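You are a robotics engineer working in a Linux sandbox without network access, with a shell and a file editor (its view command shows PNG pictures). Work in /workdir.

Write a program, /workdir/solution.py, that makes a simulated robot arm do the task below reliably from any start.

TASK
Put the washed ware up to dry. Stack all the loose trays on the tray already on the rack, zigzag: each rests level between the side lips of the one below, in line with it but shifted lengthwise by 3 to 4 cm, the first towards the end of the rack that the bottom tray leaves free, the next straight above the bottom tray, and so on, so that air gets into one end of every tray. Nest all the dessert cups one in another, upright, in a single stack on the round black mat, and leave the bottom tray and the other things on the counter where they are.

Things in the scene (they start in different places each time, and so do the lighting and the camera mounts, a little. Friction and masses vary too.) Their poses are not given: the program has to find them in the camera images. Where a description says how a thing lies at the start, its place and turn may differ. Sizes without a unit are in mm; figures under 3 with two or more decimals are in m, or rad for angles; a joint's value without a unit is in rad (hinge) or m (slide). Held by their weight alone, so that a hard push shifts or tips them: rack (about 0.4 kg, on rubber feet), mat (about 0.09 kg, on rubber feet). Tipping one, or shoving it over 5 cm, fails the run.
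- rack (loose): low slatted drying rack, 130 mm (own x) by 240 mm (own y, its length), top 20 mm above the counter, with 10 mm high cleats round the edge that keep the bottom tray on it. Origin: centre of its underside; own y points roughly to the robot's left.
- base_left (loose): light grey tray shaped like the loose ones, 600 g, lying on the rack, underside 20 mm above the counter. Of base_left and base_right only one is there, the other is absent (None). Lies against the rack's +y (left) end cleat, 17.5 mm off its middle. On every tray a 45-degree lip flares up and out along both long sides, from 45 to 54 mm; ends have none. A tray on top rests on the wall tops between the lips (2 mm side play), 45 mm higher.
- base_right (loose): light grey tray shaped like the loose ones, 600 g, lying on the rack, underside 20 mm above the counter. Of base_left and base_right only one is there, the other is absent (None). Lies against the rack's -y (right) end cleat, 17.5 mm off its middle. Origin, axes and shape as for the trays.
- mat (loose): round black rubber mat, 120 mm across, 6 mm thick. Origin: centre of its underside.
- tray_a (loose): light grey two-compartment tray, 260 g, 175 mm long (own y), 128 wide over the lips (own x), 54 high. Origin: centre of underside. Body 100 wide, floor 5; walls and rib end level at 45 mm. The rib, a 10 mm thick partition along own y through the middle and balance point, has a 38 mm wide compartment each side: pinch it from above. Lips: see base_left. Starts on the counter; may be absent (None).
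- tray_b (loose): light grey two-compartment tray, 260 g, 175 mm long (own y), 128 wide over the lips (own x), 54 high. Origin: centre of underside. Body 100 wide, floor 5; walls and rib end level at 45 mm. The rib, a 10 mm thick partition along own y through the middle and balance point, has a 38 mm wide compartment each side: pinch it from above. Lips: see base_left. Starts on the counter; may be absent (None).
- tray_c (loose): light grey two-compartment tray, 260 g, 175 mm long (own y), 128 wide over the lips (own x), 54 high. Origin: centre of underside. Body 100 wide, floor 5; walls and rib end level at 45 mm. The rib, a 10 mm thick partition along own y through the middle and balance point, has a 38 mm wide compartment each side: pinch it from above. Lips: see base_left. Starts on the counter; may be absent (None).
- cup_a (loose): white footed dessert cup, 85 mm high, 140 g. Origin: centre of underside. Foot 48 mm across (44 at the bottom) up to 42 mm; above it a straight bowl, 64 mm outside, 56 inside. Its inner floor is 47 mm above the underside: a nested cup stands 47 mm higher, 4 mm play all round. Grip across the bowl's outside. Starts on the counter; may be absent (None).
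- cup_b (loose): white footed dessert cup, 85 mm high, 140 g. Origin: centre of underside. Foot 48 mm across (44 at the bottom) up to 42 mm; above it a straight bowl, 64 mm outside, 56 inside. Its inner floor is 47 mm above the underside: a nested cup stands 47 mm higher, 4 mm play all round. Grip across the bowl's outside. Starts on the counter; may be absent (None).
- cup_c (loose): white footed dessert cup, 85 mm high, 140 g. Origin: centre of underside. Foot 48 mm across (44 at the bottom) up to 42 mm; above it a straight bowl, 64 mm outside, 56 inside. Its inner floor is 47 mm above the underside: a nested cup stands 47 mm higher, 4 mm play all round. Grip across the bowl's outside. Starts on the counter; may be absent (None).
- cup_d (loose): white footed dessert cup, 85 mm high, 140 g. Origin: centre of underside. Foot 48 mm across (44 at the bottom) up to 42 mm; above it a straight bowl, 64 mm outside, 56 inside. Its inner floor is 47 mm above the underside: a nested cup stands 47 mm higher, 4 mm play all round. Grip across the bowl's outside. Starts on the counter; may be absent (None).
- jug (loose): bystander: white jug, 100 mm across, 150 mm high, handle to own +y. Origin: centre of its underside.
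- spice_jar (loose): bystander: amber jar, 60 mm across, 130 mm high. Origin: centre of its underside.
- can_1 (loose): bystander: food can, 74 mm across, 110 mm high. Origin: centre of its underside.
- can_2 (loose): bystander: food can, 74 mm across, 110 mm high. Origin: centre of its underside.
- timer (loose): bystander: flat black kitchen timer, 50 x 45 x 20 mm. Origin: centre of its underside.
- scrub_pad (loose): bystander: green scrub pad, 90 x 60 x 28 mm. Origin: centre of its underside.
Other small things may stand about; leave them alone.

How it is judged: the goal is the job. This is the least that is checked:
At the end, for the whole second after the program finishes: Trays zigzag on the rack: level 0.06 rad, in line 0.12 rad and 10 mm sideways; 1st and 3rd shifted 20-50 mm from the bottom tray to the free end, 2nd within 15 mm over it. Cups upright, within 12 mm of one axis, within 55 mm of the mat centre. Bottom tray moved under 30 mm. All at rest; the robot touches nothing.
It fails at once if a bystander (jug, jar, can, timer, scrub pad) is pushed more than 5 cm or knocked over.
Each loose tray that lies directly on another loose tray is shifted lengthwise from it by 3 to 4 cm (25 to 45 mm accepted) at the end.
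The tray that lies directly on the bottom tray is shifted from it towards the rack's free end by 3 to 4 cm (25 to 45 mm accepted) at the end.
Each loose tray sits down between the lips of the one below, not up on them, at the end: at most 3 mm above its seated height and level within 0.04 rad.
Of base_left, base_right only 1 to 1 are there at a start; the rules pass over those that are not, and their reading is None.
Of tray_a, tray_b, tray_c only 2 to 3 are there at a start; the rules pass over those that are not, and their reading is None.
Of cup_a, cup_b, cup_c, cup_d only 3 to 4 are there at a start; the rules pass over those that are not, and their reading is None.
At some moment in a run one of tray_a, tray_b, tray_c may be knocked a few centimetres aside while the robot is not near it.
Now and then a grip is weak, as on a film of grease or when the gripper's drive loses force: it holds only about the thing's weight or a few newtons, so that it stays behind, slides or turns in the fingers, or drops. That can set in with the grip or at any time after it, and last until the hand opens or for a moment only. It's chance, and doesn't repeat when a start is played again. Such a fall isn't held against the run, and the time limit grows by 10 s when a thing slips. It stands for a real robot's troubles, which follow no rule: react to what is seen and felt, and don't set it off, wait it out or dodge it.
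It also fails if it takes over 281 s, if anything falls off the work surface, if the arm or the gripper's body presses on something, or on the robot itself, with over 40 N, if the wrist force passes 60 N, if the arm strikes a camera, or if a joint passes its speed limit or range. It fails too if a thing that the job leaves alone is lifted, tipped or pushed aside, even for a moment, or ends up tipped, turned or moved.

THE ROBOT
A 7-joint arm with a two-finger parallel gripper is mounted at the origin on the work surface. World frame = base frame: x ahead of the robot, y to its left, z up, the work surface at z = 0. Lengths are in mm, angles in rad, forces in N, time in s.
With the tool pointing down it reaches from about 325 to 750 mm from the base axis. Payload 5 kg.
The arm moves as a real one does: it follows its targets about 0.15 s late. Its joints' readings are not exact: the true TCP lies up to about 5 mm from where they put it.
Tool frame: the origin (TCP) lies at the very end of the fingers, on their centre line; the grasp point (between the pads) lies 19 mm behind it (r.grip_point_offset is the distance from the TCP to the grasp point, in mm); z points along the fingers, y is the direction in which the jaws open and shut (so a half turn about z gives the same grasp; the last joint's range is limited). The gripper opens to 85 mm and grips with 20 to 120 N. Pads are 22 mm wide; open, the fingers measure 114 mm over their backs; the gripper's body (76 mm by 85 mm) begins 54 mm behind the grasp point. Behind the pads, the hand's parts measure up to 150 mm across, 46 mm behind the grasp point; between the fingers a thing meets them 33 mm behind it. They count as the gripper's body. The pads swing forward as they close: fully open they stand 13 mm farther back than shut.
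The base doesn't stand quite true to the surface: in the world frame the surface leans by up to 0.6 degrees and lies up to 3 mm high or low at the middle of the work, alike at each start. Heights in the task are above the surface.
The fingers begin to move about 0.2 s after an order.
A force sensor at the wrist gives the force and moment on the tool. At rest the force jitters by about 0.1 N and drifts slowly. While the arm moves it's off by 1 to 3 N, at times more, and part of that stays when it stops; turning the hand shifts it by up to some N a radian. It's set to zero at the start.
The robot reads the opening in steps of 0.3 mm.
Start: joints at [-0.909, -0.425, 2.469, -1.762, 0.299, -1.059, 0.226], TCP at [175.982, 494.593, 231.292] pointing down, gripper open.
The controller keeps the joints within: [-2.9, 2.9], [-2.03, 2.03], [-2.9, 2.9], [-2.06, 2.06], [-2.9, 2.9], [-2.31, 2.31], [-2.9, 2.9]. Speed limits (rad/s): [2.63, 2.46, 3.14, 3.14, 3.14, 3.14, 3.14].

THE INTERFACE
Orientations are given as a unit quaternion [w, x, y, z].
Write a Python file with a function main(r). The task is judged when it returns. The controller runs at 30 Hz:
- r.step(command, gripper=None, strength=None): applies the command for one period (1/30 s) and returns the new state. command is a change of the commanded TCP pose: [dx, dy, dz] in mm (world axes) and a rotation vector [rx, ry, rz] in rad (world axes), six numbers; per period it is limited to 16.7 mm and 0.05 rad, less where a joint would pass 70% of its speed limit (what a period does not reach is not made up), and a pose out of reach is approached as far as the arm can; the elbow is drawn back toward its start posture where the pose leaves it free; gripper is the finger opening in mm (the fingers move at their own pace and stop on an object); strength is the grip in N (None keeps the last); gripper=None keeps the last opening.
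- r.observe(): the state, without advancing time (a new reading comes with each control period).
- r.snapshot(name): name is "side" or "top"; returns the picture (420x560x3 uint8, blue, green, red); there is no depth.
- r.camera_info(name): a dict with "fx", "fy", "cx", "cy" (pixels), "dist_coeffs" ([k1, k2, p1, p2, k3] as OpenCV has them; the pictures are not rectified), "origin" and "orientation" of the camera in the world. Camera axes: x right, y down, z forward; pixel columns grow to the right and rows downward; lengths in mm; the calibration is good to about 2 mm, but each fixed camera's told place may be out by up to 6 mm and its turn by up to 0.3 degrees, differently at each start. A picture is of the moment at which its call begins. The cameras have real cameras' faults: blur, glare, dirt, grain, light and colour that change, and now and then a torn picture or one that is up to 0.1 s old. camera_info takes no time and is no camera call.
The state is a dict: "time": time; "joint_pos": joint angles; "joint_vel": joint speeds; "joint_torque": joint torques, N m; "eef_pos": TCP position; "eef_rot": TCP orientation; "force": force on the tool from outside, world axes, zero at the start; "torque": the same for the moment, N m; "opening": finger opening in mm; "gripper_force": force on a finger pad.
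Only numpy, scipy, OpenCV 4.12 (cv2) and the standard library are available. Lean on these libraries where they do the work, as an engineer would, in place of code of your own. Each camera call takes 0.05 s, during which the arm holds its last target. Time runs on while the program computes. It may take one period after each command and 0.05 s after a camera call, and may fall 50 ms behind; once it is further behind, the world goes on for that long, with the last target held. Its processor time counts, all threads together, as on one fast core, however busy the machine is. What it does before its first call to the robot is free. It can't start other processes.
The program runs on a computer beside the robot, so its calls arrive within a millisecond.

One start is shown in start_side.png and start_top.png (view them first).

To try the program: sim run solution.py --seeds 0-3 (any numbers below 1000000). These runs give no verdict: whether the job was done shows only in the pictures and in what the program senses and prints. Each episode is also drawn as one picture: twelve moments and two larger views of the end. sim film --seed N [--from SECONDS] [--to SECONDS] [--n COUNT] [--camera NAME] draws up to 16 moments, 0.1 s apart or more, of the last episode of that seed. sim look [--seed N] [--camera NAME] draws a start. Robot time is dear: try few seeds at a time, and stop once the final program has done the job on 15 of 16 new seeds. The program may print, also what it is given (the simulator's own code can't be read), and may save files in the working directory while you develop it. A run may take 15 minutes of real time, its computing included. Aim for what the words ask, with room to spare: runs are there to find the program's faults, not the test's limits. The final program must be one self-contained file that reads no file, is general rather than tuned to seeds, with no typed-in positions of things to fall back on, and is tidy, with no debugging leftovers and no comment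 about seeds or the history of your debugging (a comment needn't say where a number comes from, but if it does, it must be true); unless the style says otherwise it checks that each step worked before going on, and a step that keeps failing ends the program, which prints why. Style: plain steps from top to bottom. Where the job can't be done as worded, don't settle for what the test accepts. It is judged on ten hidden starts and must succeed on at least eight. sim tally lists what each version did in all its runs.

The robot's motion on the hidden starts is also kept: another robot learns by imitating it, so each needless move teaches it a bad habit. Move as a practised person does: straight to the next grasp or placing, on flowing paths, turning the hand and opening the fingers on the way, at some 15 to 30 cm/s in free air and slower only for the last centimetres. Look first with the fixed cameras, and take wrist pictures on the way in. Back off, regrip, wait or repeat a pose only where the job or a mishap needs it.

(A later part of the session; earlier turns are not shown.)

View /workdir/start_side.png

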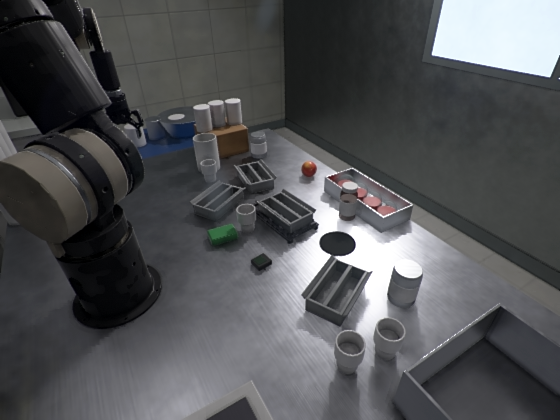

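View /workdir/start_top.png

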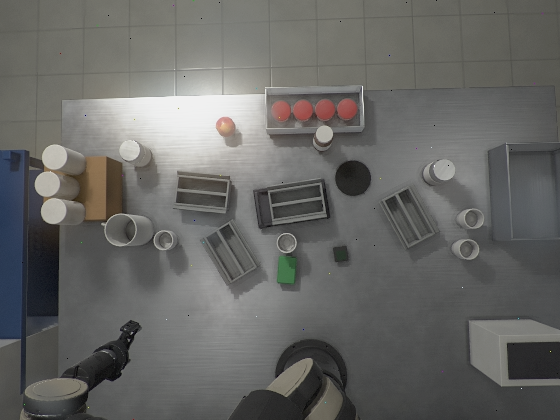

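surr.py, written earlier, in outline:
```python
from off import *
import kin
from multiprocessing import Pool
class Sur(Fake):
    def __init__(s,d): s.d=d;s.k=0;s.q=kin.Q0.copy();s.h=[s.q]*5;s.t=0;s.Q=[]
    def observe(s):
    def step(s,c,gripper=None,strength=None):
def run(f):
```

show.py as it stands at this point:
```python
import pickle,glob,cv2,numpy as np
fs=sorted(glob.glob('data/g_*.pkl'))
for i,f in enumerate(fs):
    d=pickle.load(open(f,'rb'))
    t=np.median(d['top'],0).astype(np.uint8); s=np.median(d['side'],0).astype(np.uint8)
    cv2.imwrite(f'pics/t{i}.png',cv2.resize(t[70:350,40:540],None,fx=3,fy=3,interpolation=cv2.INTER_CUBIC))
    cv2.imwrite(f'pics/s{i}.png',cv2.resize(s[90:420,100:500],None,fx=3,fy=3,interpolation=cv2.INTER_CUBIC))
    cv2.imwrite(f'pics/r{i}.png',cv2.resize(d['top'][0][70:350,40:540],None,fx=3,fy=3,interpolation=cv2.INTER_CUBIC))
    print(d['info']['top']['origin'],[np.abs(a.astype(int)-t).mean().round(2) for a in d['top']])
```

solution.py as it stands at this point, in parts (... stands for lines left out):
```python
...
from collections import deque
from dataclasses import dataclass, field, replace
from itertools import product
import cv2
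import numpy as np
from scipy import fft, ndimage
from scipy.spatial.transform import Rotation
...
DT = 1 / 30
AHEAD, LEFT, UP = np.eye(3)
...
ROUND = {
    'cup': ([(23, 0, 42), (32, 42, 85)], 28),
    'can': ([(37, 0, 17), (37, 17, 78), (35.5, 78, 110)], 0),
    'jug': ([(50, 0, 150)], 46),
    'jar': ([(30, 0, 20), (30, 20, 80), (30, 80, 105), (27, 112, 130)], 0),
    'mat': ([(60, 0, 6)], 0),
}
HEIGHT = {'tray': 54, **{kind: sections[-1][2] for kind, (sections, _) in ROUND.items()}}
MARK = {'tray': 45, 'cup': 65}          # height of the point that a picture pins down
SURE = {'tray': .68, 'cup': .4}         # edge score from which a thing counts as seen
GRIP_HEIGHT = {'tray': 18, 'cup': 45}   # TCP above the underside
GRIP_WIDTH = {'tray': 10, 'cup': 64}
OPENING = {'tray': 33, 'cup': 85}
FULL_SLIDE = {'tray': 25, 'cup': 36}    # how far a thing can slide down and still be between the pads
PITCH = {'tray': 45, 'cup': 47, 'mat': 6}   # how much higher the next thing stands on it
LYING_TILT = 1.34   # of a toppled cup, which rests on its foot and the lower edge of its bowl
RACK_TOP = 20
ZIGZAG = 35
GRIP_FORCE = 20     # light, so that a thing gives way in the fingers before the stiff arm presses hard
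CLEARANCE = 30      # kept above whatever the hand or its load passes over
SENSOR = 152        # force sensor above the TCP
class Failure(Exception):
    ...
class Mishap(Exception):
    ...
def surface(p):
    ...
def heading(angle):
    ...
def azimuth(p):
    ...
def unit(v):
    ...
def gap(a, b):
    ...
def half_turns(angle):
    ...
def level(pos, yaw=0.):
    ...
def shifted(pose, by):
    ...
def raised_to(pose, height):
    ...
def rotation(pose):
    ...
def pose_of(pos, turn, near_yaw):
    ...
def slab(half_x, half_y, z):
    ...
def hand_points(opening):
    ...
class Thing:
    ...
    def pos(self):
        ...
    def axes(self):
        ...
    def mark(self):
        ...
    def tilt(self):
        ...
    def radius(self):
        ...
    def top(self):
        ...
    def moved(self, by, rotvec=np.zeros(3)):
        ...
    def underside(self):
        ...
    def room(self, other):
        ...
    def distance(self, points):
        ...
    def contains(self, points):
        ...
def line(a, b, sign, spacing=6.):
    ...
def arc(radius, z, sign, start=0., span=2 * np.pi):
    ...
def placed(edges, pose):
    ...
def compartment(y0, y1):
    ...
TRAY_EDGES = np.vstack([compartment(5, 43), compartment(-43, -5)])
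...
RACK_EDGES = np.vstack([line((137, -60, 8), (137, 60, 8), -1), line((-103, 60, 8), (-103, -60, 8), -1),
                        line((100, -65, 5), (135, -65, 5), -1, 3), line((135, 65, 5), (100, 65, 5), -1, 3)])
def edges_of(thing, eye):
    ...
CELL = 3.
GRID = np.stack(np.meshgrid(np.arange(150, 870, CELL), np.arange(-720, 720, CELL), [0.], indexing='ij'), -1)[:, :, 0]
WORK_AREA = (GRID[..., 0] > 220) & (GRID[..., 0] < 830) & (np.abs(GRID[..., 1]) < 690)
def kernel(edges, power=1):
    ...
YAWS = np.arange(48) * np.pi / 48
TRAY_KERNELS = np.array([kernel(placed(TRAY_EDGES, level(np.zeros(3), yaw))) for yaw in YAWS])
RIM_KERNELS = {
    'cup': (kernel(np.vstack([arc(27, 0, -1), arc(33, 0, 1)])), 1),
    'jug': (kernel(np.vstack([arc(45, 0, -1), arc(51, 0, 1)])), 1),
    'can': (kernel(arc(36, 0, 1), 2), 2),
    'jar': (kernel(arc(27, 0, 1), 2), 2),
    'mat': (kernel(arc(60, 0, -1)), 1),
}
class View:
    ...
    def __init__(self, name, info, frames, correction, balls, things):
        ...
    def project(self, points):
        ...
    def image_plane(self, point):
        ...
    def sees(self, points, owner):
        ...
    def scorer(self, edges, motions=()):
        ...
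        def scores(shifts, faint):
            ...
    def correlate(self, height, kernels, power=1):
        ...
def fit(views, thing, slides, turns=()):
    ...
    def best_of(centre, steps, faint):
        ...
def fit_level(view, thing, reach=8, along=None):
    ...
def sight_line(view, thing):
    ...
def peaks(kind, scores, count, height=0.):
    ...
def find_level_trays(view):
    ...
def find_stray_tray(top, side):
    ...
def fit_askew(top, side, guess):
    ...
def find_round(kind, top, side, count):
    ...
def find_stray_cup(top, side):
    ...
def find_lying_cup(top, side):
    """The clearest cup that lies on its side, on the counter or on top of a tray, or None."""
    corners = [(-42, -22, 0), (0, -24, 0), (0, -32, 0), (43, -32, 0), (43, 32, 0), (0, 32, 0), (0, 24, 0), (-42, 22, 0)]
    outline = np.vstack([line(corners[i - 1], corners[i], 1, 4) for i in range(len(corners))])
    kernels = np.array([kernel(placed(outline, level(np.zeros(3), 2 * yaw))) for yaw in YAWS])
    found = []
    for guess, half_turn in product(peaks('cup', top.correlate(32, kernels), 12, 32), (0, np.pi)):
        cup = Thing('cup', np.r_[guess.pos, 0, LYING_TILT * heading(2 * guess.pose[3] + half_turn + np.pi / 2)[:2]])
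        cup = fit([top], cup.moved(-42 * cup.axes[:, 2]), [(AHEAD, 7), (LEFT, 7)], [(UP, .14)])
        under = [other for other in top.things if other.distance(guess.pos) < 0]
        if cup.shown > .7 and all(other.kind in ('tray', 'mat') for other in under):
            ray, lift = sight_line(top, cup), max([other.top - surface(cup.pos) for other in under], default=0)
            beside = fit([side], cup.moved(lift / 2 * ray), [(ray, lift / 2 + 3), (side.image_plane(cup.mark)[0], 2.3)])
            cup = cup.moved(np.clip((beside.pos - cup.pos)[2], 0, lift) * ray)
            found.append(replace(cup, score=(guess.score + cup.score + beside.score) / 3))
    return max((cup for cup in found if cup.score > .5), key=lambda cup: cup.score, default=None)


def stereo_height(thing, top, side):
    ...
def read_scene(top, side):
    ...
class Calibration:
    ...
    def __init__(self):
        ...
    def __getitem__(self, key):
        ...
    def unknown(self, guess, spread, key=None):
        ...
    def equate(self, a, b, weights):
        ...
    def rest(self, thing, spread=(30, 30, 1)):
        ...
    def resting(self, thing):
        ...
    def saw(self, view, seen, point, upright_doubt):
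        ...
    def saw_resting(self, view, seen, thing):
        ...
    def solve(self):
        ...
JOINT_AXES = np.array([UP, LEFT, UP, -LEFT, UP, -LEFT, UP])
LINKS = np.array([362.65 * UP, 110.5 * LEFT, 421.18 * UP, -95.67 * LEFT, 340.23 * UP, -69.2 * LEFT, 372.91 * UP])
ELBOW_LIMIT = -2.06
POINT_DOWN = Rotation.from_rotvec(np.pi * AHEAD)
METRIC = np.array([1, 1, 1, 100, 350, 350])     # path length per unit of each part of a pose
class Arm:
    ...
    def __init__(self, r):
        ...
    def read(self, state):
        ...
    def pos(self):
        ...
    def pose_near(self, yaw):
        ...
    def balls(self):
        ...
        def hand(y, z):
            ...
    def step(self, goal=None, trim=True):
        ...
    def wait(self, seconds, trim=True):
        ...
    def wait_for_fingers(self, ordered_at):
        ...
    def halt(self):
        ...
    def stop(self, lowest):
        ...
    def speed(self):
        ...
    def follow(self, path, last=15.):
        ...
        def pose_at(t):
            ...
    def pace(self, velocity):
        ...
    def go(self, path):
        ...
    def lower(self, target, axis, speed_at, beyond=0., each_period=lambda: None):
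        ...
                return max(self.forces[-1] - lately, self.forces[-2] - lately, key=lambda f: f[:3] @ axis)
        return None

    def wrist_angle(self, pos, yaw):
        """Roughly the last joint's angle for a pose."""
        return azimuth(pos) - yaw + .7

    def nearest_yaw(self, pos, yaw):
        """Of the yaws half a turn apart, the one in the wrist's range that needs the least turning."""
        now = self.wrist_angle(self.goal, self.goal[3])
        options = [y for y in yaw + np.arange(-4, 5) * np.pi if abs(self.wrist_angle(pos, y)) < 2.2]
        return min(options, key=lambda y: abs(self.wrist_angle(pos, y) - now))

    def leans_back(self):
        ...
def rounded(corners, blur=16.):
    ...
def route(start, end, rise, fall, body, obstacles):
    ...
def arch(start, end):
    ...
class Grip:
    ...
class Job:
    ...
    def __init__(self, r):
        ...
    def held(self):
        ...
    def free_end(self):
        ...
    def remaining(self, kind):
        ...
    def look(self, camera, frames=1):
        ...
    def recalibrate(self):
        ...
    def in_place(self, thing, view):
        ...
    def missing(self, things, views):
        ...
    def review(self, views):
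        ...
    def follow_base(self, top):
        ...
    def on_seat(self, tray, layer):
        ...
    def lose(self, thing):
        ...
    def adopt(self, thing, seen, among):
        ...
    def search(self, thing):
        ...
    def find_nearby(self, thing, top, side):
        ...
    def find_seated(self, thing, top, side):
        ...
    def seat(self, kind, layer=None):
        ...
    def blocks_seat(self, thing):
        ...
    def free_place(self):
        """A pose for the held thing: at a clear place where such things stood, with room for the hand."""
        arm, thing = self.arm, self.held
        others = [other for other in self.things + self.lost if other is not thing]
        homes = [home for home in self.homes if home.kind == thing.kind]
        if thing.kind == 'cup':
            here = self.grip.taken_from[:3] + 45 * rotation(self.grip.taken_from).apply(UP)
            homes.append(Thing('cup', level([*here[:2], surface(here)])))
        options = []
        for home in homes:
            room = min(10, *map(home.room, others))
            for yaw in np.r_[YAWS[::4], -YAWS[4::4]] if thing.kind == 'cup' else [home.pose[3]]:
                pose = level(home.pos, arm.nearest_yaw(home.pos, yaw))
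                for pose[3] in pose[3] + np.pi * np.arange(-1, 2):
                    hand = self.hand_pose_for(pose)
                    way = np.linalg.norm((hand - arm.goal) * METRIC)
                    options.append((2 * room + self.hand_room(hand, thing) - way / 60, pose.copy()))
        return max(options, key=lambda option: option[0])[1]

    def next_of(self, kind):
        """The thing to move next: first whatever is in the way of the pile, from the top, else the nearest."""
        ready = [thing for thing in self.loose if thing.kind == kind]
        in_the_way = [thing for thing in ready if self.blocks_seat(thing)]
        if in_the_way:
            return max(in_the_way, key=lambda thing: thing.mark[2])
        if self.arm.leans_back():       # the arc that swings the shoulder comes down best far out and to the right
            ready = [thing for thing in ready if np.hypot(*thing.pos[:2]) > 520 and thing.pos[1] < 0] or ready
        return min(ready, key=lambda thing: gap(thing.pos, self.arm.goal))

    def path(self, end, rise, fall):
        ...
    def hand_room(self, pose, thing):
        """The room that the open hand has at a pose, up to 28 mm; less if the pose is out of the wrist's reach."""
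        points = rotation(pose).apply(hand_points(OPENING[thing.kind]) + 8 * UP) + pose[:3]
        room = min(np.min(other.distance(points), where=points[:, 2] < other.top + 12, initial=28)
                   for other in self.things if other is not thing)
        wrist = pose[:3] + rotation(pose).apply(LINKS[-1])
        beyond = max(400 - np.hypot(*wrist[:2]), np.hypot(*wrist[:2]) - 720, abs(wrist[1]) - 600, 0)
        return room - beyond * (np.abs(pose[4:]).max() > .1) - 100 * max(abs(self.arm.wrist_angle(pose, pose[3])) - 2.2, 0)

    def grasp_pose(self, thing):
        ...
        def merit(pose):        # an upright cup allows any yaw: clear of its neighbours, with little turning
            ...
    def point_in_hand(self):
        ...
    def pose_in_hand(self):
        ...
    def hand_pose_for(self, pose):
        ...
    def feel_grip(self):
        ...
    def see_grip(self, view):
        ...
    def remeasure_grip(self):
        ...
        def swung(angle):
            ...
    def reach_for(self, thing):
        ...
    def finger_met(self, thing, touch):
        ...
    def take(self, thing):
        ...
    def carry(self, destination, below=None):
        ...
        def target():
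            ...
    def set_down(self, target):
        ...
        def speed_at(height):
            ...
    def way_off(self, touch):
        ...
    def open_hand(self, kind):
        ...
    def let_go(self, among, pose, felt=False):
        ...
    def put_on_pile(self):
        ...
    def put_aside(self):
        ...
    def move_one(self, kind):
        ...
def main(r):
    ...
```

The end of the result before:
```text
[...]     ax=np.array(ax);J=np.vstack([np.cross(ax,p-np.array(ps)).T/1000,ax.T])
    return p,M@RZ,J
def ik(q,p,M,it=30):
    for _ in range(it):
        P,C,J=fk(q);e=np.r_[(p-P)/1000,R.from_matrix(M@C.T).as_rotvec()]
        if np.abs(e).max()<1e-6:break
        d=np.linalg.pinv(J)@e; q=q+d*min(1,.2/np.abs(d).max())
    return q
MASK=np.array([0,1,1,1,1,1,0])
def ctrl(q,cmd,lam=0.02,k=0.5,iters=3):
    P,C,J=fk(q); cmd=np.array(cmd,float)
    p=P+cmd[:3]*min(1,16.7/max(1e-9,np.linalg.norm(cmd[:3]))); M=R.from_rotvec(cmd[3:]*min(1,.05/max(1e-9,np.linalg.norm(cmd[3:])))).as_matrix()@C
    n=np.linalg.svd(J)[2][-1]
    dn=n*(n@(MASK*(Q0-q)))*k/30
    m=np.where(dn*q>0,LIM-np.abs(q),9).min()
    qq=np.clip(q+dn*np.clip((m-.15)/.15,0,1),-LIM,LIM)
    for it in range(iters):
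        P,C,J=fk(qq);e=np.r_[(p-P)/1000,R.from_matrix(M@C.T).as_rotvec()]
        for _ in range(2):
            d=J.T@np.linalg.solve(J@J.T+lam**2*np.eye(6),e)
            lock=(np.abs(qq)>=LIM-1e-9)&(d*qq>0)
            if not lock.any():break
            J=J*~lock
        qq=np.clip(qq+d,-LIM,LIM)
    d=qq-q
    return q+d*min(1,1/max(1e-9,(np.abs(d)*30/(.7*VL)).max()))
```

```bash
cd /workdir && python3 - <<'E'
s=open('solution.py').read()
def rep(a,b,n=1):
    global s
    assert s.count(a)==n,(a,s.count(a)); s=s.replace(a,b)
def between(a,b,new):
    global s
    i=s.index(a);j=s.index(b,i);s=s[:i]+new+s[j:]
rep("if cup.score > .5), key","if cup.score > .52), key")
between("        options = []\n","    def next_of(",'''        turns = np.arange(-2 * np.pi, 2 * np.pi, np.pi / 12 if thing.kind == 'cup' else np.pi)
        options = []
        for home in homes:
            room = min(10, *map(home.room, others))
            for pose in [level(home.pos, yaw) for yaw in home.pose[3] + turns if arm.wrist_allows(home.pos, yaw)]:
                hand = self.hand_pose_for(pose)
                way = np.linalg.norm((hand - arm.goal) * METRIC)
                options.append((2 * room + self.hand_room(hand, thing) - way / 30, pose))
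        return max(options, key=lambda option: option[0])[1]

''')
rep(" - 100 * max(abs(self.arm.wrist_angle(pose, pose[3])) - 2.2, 0)","")
rep('''    def nearest_yaw(self''','''    def wrist_allows(self, pos, yaw):
        return abs(self.wrist_angle(pos, yaw)) < 2.2

    def nearest_yaw(self''')
rep("if abs(self.wrist_angle(pos, y)) < 2.2]","if self.wrist_allows(pos, y)]")
open('solution.py','w').write(s)
E
cat > surr2.py <<'E'
from surr import *
import solution as S
def run(arg):
    f,seed=arg;rng=np.random.default_rng(seed)
    F=Sur(pickle.load(open(f,'rb')));j=Job(F);a=j.arm;errs=[0]
    def mv(p,last):
        for _ in a.follow(p,last): errs.append(np.linalg.norm(a.state['eef_pos']-a.sent[-5][:3]))
    def err(g): return '%.0fmm %.2f'%(np.linalg.norm(a.pos-g[:3]),(rotation(g)*a.turn.inv()).magnitude())
    t=j.next_of('cup');g=j.grasp_pose(t);mv(j.path(shifted(g,70*UP),50,15),85);a.lower(g,UP,lambda h:45)
    while 1:
        p=rng.uniform(400,700)*heading(rng.uniform(-.7,.7))+33*UP
        if all(o.distance(p)>42 for o in j.things if o is not t):break
    az=rng.uniform(-np.pi,np.pi);t.pose=np.r_[p,0,LYING_TILT*heading(az+np.pi/2)[:2]];t.pose=shifted(t.pose,-42*t.axes[:,2])
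    b=azimuth(p)+rng.choice([-.75,.75]);b=np.clip(b,-1,1.2);mv(j.path(level(560*heading(b)+240*UP,a.goal[3]+b-azimuth(a.goal)),60,0),15);n=len(F.h);t0=F.t;errs[:]=[0]
    g=j.grasp_pose(t);ax=rotation(g).apply(UP);mv(j.path(shifted(g,70*ax),50,15),85);a.lower(g,ax,lambda h:45);a.wait(.5)
    o='r%.0f rel %4.1f lean %.1f room %3.0f %s |'%(np.hypot(*p[:2]),(az-azimuth(p)+np.pi)%(2*np.pi)-np.pi,np.hypot(*g[4:]),j.hand_room(g,t),err(g))
    off,axis=rotation(a.goal).inv().apply([t.pos-a.goal[:3],t.axes[:,2]])
    j.grip=Grip(t,t.pose,a.goal[2]+1,j.calibration.unknown(off,[1,1,1]),swing=np.arctan2(axis[0],axis[2]),doubt=4.);j.loose.remove(t)
    c=time.time();pl=j.free_place();c=time.time()-c;tg=j.hand_pose_for(pl);mv(j.path(shifted(tg,20*UP),40,26),50);a.lower(tg,UP,lambda h:30);a.wait(.5)
    o+=' swing %5.2f move %3.0f dyaw %4.1f room %3.0f %s %.2fs|'%(j.grip.swing,gap(tg,g),tg[3]-g[3],j.hand_room(tg,t),err(tg),c)
    t.pose=pl;j.grip=None;j.loose.append(t);g=j.grasp_pose(t);mv(j.path(shifted(g,70*UP),0,15),85);a.lower(g,UP,lambda h:45);a.wait(.5)
    Q=np.array(F.h[n:])
    return o+' %s %.0fs err %.0f v %.2f q %s'%(err(g),F.t-t0,max(errs),(np.abs(np.diff(Q,axis=0))*30/kin.VL).max(),np.abs(Q).max(0).round(1))
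if __name__=='__main__':
    with Pool(4) as P: print(*P.map(run,[(f,k) for k,f in enumerate(sorted(glob.glob('data/g_*.pkl'))*2)]),sep='\n')
E
OMP_NUM_THREADS=1 python3 surr2.py
```

```text
r412 rel  2.6 lean 0.2 room -41 0mm 0.00 | swing -1.14 move  32 dyaw  2.2 room  28 0mm 0.00 0.06s| 0mm 0.00 14s err 2 v 0.46 q [1.2 1.2 1.6 2.1 0.9 1.5 1.6]
r494 rel  2.2 lean 0.7 room  17 0mm 0.00 | swing -0.64 move  13 dyaw  1.3 room  28 0mm 0.00 0.06s| 0mm 0.00 13s err 2 v 0.56 q [1.8 1.3 1.6 2.1 0.7 1.9 2.2]
r478 rel  2.3 lean 0.3 room  11 0mm 0.00 | swing -1.04 move   7 dyaw -0.4 room  28 0mm 0.00 0.08s| 0mm 0.00 13s err 2 v 0.49 q [1.9 1.2 1.5 2.1 0.5 1.4 2. ]
r426 rel  2.3 lean 0.2 room   0 0mm 0.00 | swing -1.14 move  33 dyaw  2.3 room  28 0mm 0.00 0.08s| 0mm 0.00 13s err 1 v 0.51 q [0.8 1.1 1.6 2.1 1.  1.9 1.4]
r582 rel  2.1 lean 0.7 room   0 0mm 0.00 | swing -0.64 move  21 dyaw  2.6 room  28 0mm 0.00 0.08s| 0mm 0.00 14s err 0 v 0.42 q [1.  1.  1.6 2.1 1.5 1.7 2.8]
r642 rel -0.3 lean 0.2 room  -7 0mm 0.00 | swing  1.14 move   7 dyaw -0.4 room  28 19mm 0.01 0.08s| 0mm 0.00 13s err 22 v 0.70 q [0.8 1.2 1.6 2.1 2.1 1.7 2.9]
r403 rel  1.4 lean 0.7 room  28 0mm 0.00 | swing  0.64 move  21 dyaw -2.8 room  28 0mm 0.00 0.06s| 0mm 0.00 13s err 0 v 0.46 q [1.3 0.9 1.6 2.1 1.  1.8 2.7]
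r490 rel  2.7 lean 0.2 room  12 0mm 0.00 | swing -1.14 move 635 dyaw  1.8 room  28 0mm 0.00 0.06s| 0mm 0.00 16s err 2 v 0.70 q [1.2 1.3 1.7 2.1 2.  1.4 2. ]
r498 rel -1.8 lean 0.7 room  28 0mm 0.00 | swing -0.64 move  20 dyaw -2.5 room  28 0mm 0.00 0.08s| 0mm 0.00 13s err 6 v 0.52 q [0.6 1.  1.9 2.1 0.6 1.5 1.5]
r402 rel  2.6 lean 0.2 room -47 0mm 0.00 | swing -1.14 move   8 dyaw -0.4 room  19 0mm 0.00 0.06s| 0mm 0.00 14s err 2 v 0.70 q [1.4 1.3 1.8 2.1 0.7 1.7 1.2]
r554 rel  1.7 lean 0.7 room  13 0mm 0.00 | swing -0.64 move 144 dyaw  2.7 room  28 0mm 0.00 0.06s| 0mm 0.00 13s err 0 v 0.45 q [1.8 1.1 1.4 2.1 1.3 2.  2.9]
r439 rel  0.6 lean 0.7 room  16 0mm 0.00 | swing  0.64 move  18 dyaw -1.9 room  28 0mm 0.00 0.07s| 0mm 0.00 12s err 1 v 0.56 q [0.7 1.1 1.6 2.1 0.9 2.  2.7]
r475 rel -2.6 lean 0.2 room  -2 0mm 0.00 | swing -1.14 move  24 dyaw  1.4 room  28 0mm 0.00 0.06s| 0mm 0.00 13s err 5 v 0.60 q [1.8 1.4 1.8 2.1 0.9 1.5 1.9]
r584 rel -3.0 lean 0.3 room   3 0mm 0.00 | swing -1.04 move  29 dyaw  2.1 room  28 0mm 0.00 0.08s| 0mm 0.00 13s err 2 v 0.54 q [2.  1.6 1.6 2.1 0.8 1.4 2. ]
r629 rel -0.5 lean 0.2 room  28 0mm 0.00 | swing  1.14 move  10 dyaw -0.6 room  28 0mm 0.00 0.08s| 0mm 0.00 12s err 0 v 0.41 q [0.4 1.2 1.6 1.9 1.7 1.7 2.8]
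r616 rel -0.1 lean 0.2 room  28 0mm 0.00 | swing  1.14 move  25 dyaw  1.6 room  28 0mm 0.00 0.06s| 0mm 0.00 12s err 0 v 0.41 q [1.9 1.5 1.7 1.8 0.9 1.7 1.6]
r586 rel  3.0 lean 0.5 room  21 0mm 0.00 | swing -0.84 move  27 dyaw  2.6 room  28 0mm 0.00 0.06s| 0mm 0.00 15s err 3 v 0.63 q [2.  1.4 1.7 2.1 0.6 1.4 2.2]
r567 rel -1.6 lean 0.3 room  28 0mm 0.00 | swing -1.04 move  33 dyaw -2.9 room  28 0mm 0.00 0.07s| 0mm 0.00 13s err 0 v 0.34 q [1.8 1.3 1.7 1.9 0.9 1.5 1.8]
r691 rel  0.8 lean 0.2 room -12 0mm 0.00 | swing  1.14 move 467 dyaw -0.9 room  28 0mm 0.00 0.08s| 0mm 0.00 14s err 4 v 0.70 q [0.8 1.2 1.6 2.1 2.7 1.8 2.5]
r493 rel  1.5 lean 0.7 room  28 0mm 0.00 | swing  0.64 move  21 dyaw -2.6 room  28 0mm 0.00 0.06s| 0mm 0.00 15s err 1 v 0.53 q [1.4 1.  1.7 2.1 1.2 1.8 2.6]
r437 rel -0.6 lean 0.7 room -21 0mm 0.00 | swing  0.64 move   8 dyaw -0.7 room  28 0mm 0.00 0.06s| 0mm 0.00 12s err 1 v 0.70 q [1.6 1.2 1.5 2.1 0.9 1.9 2.7]
r634 rel  1.2 lean 0.5 room  15 0mm 0.00 | swing  0.84 move  27 dyaw -2.6 room  28 0mm 0.00 0.06s| 0mm 0.00 13s err 0 v 0.44 q [1.5 1.2 1.6 1.9 1.4 2.  2.7]
r427 rel -0.5 lean 0.2 room -11 0mm 0.00 | swing  1.14 move  14 dyaw -0.8 room  28 0mm 0.00 0.08s| 0mm 0.00 13s err 1 v 0.60 q [1.4 1.2 1.6 2.1 0.9 1.4 2.9]
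r439 rel  1.5 lean 0.7 room  28 0mm 0.00 | swing  0.64 move  21 dyaw -2.8 room  28 0mm 0.00 0.09s| 0mm 0.00 13s err 1 v 0.49 q [0.8 0.9 1.6 2.1 1.1 1.8 2.6]
r499 rel  0.6 lean 0.2 room  10 0mm 0.00 | swing  1.14 move 352 dyaw  0.1 room  28 0mm 0.00 0.09s| 0mm 0.00 13s err 1 v 0.46 q [2.  1.3 1.6 2.1 0.9 1.5 1.6]
r448 rel -1.1 lean 0.7 room  28 0mm 0.00 | swing  0.64 move  21 dyaw  2.6 room  28 0mm 0.00 0.07s| 0mm 0.00 12s err 13 v 0.64 q [2.1 1.1 1.7 2.1 0.5 1.5 1.7]
r420 rel  1.7 lean 0.7 room   0 0mm 0.00 | swing -0.64 move  20 dyaw  2.5 room  28 0mm 0.00 0.06s| 0mm 0.00 14s err 2 v 0.57 q [1.4 0.9 1.6 2.1 0.8 1.5 2.8]
r436 rel  3.0 lean 0.2 room -32 0mm 0.00 | swing -1.14 move  15 dyaw -0.9 room  28 0mm 0.00 0.06s| 0mm 0.00 13s err 2 v 0.69 q [2.1 1.3 1.7 2.1 0.6 1.7 1.4]
r656 rel  1.1 lean 0.2 room -11 0mm 0.00 | swing  1.14 move  11 dyaw -0.6 room  28 10mm 0.05 0.07s| 0mm 0.00 18s err 22 v 0.70 q [0.9 1.6 1.6 2.1 1.5 1.7 2.9]
r415 rel  0.1 lean 0.7 room -15 0mm 0.00 | swing  0.64 move  14 dyaw -1.4 room  28 0mm 0.00 0.07s| 0mm 0.00 12s err 1 v 0.70 q [0.8 1.2 1.6 2.1 0.7 2.  2.6]
r428 rel  1.6 lean 0.7 room   0 0mm 0.00 | swing  0.64 move 215 dyaw -2.8 room  28 0mm 0.00 0.06s| 0mm 0.00 15s err 1 v 0.56 q [1.5 1.1 1.7 2.1 1.  1.4 2.2]
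r415 rel -2.8 lean 0.2 room -46 0mm 0.00 | swing -1.14 move  27 dyaw -1.7 room  28 0mm 0.00 0.07s| 0mm 0.00 13s err 2 v 0.61 q [1.7 1.2 1.7 2.1 0.9 1.5 1.5]
r448 rel -0.9 lean 0.3 room  15 0mm 0.00 | swing  1.04 move   9 dyaw -0.5 room  28 0mm 0.00 0.07s| 0mm 0.00 12s err 1 v 0.54 q [1.6 1.1 1.6 2.1 1.  1.5 2.9]
r577 rel  1.8 lean 0.7 room   0 0mm 0.00 | swing -0.64 move  21 dyaw  2.6 room  28 0mm 0.00 0.08s| 0mm 0.00 13s err 0 v 0.43 q [1.  1.1 1.6 1.9 1.3 1.9 2.8]
r473 rel -0.3 lean 0.7 room   4 0mm 0.00 | swing  0.64 move  14 dyaw  1.4 room  19 0mm 0.00 0.08s| 0mm 0.00 12s err 18 v 0.70 q [1.5 1.3 1.7 2.1 0.8 2.2 1.9]
r681 rel  3.1 lean 0.7 room  -1 0mm 0.00 | swing -0.64 move  20 dyaw  2.3 room  -7 0mm 0.00 0.06s| 0mm 0.00 13s err 6 v 0.70 q [1.2 1.  1.6 2.1 1.4 1.5 1.4]
r474 rel -0.6 lean 0.7 room  28 0mm 0.00 | swing  0.64 move  21 dyaw  2.6 room  28 0mm 0.00 0.06s| 0mm 0.00 12s err 1 v 0.70 q [1.9 1.3 1.8 2.1 0.7 2.  1.6]
r496 rel  3.1 lean 0.2 room  28 0mm 0.00 | swing -1.14 move  16 dyaw -0.9 room  25 0mm 0.00 0.06s| 0mm 0.00 13s err 2 v 0.58 q [1.8 1.4 1.7 2.1 0.6 1.9 1.7]
r680 rel  2.8 lean 0.3 room  10 0mm 0.00 | swing -1.04 move  33 dyaw  2.9 room  28 0mm 0.00 0.08s| 0mm 0.00 15s err 0 v 0.70 q [1.3 1.  1.6 2.1 2.1 1.5 2.2]
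r467 rel  0.4 lean 0.7 room   0 0mm 0.00 | swing  0.64 move  19 dyaw  2.2 room  28 0mm 0.00 0.06s| 0mm 0.00 12s err 1 v 0.70 q [1.7 1.3 1.7 2.1 1.  2.2 2.1]
```

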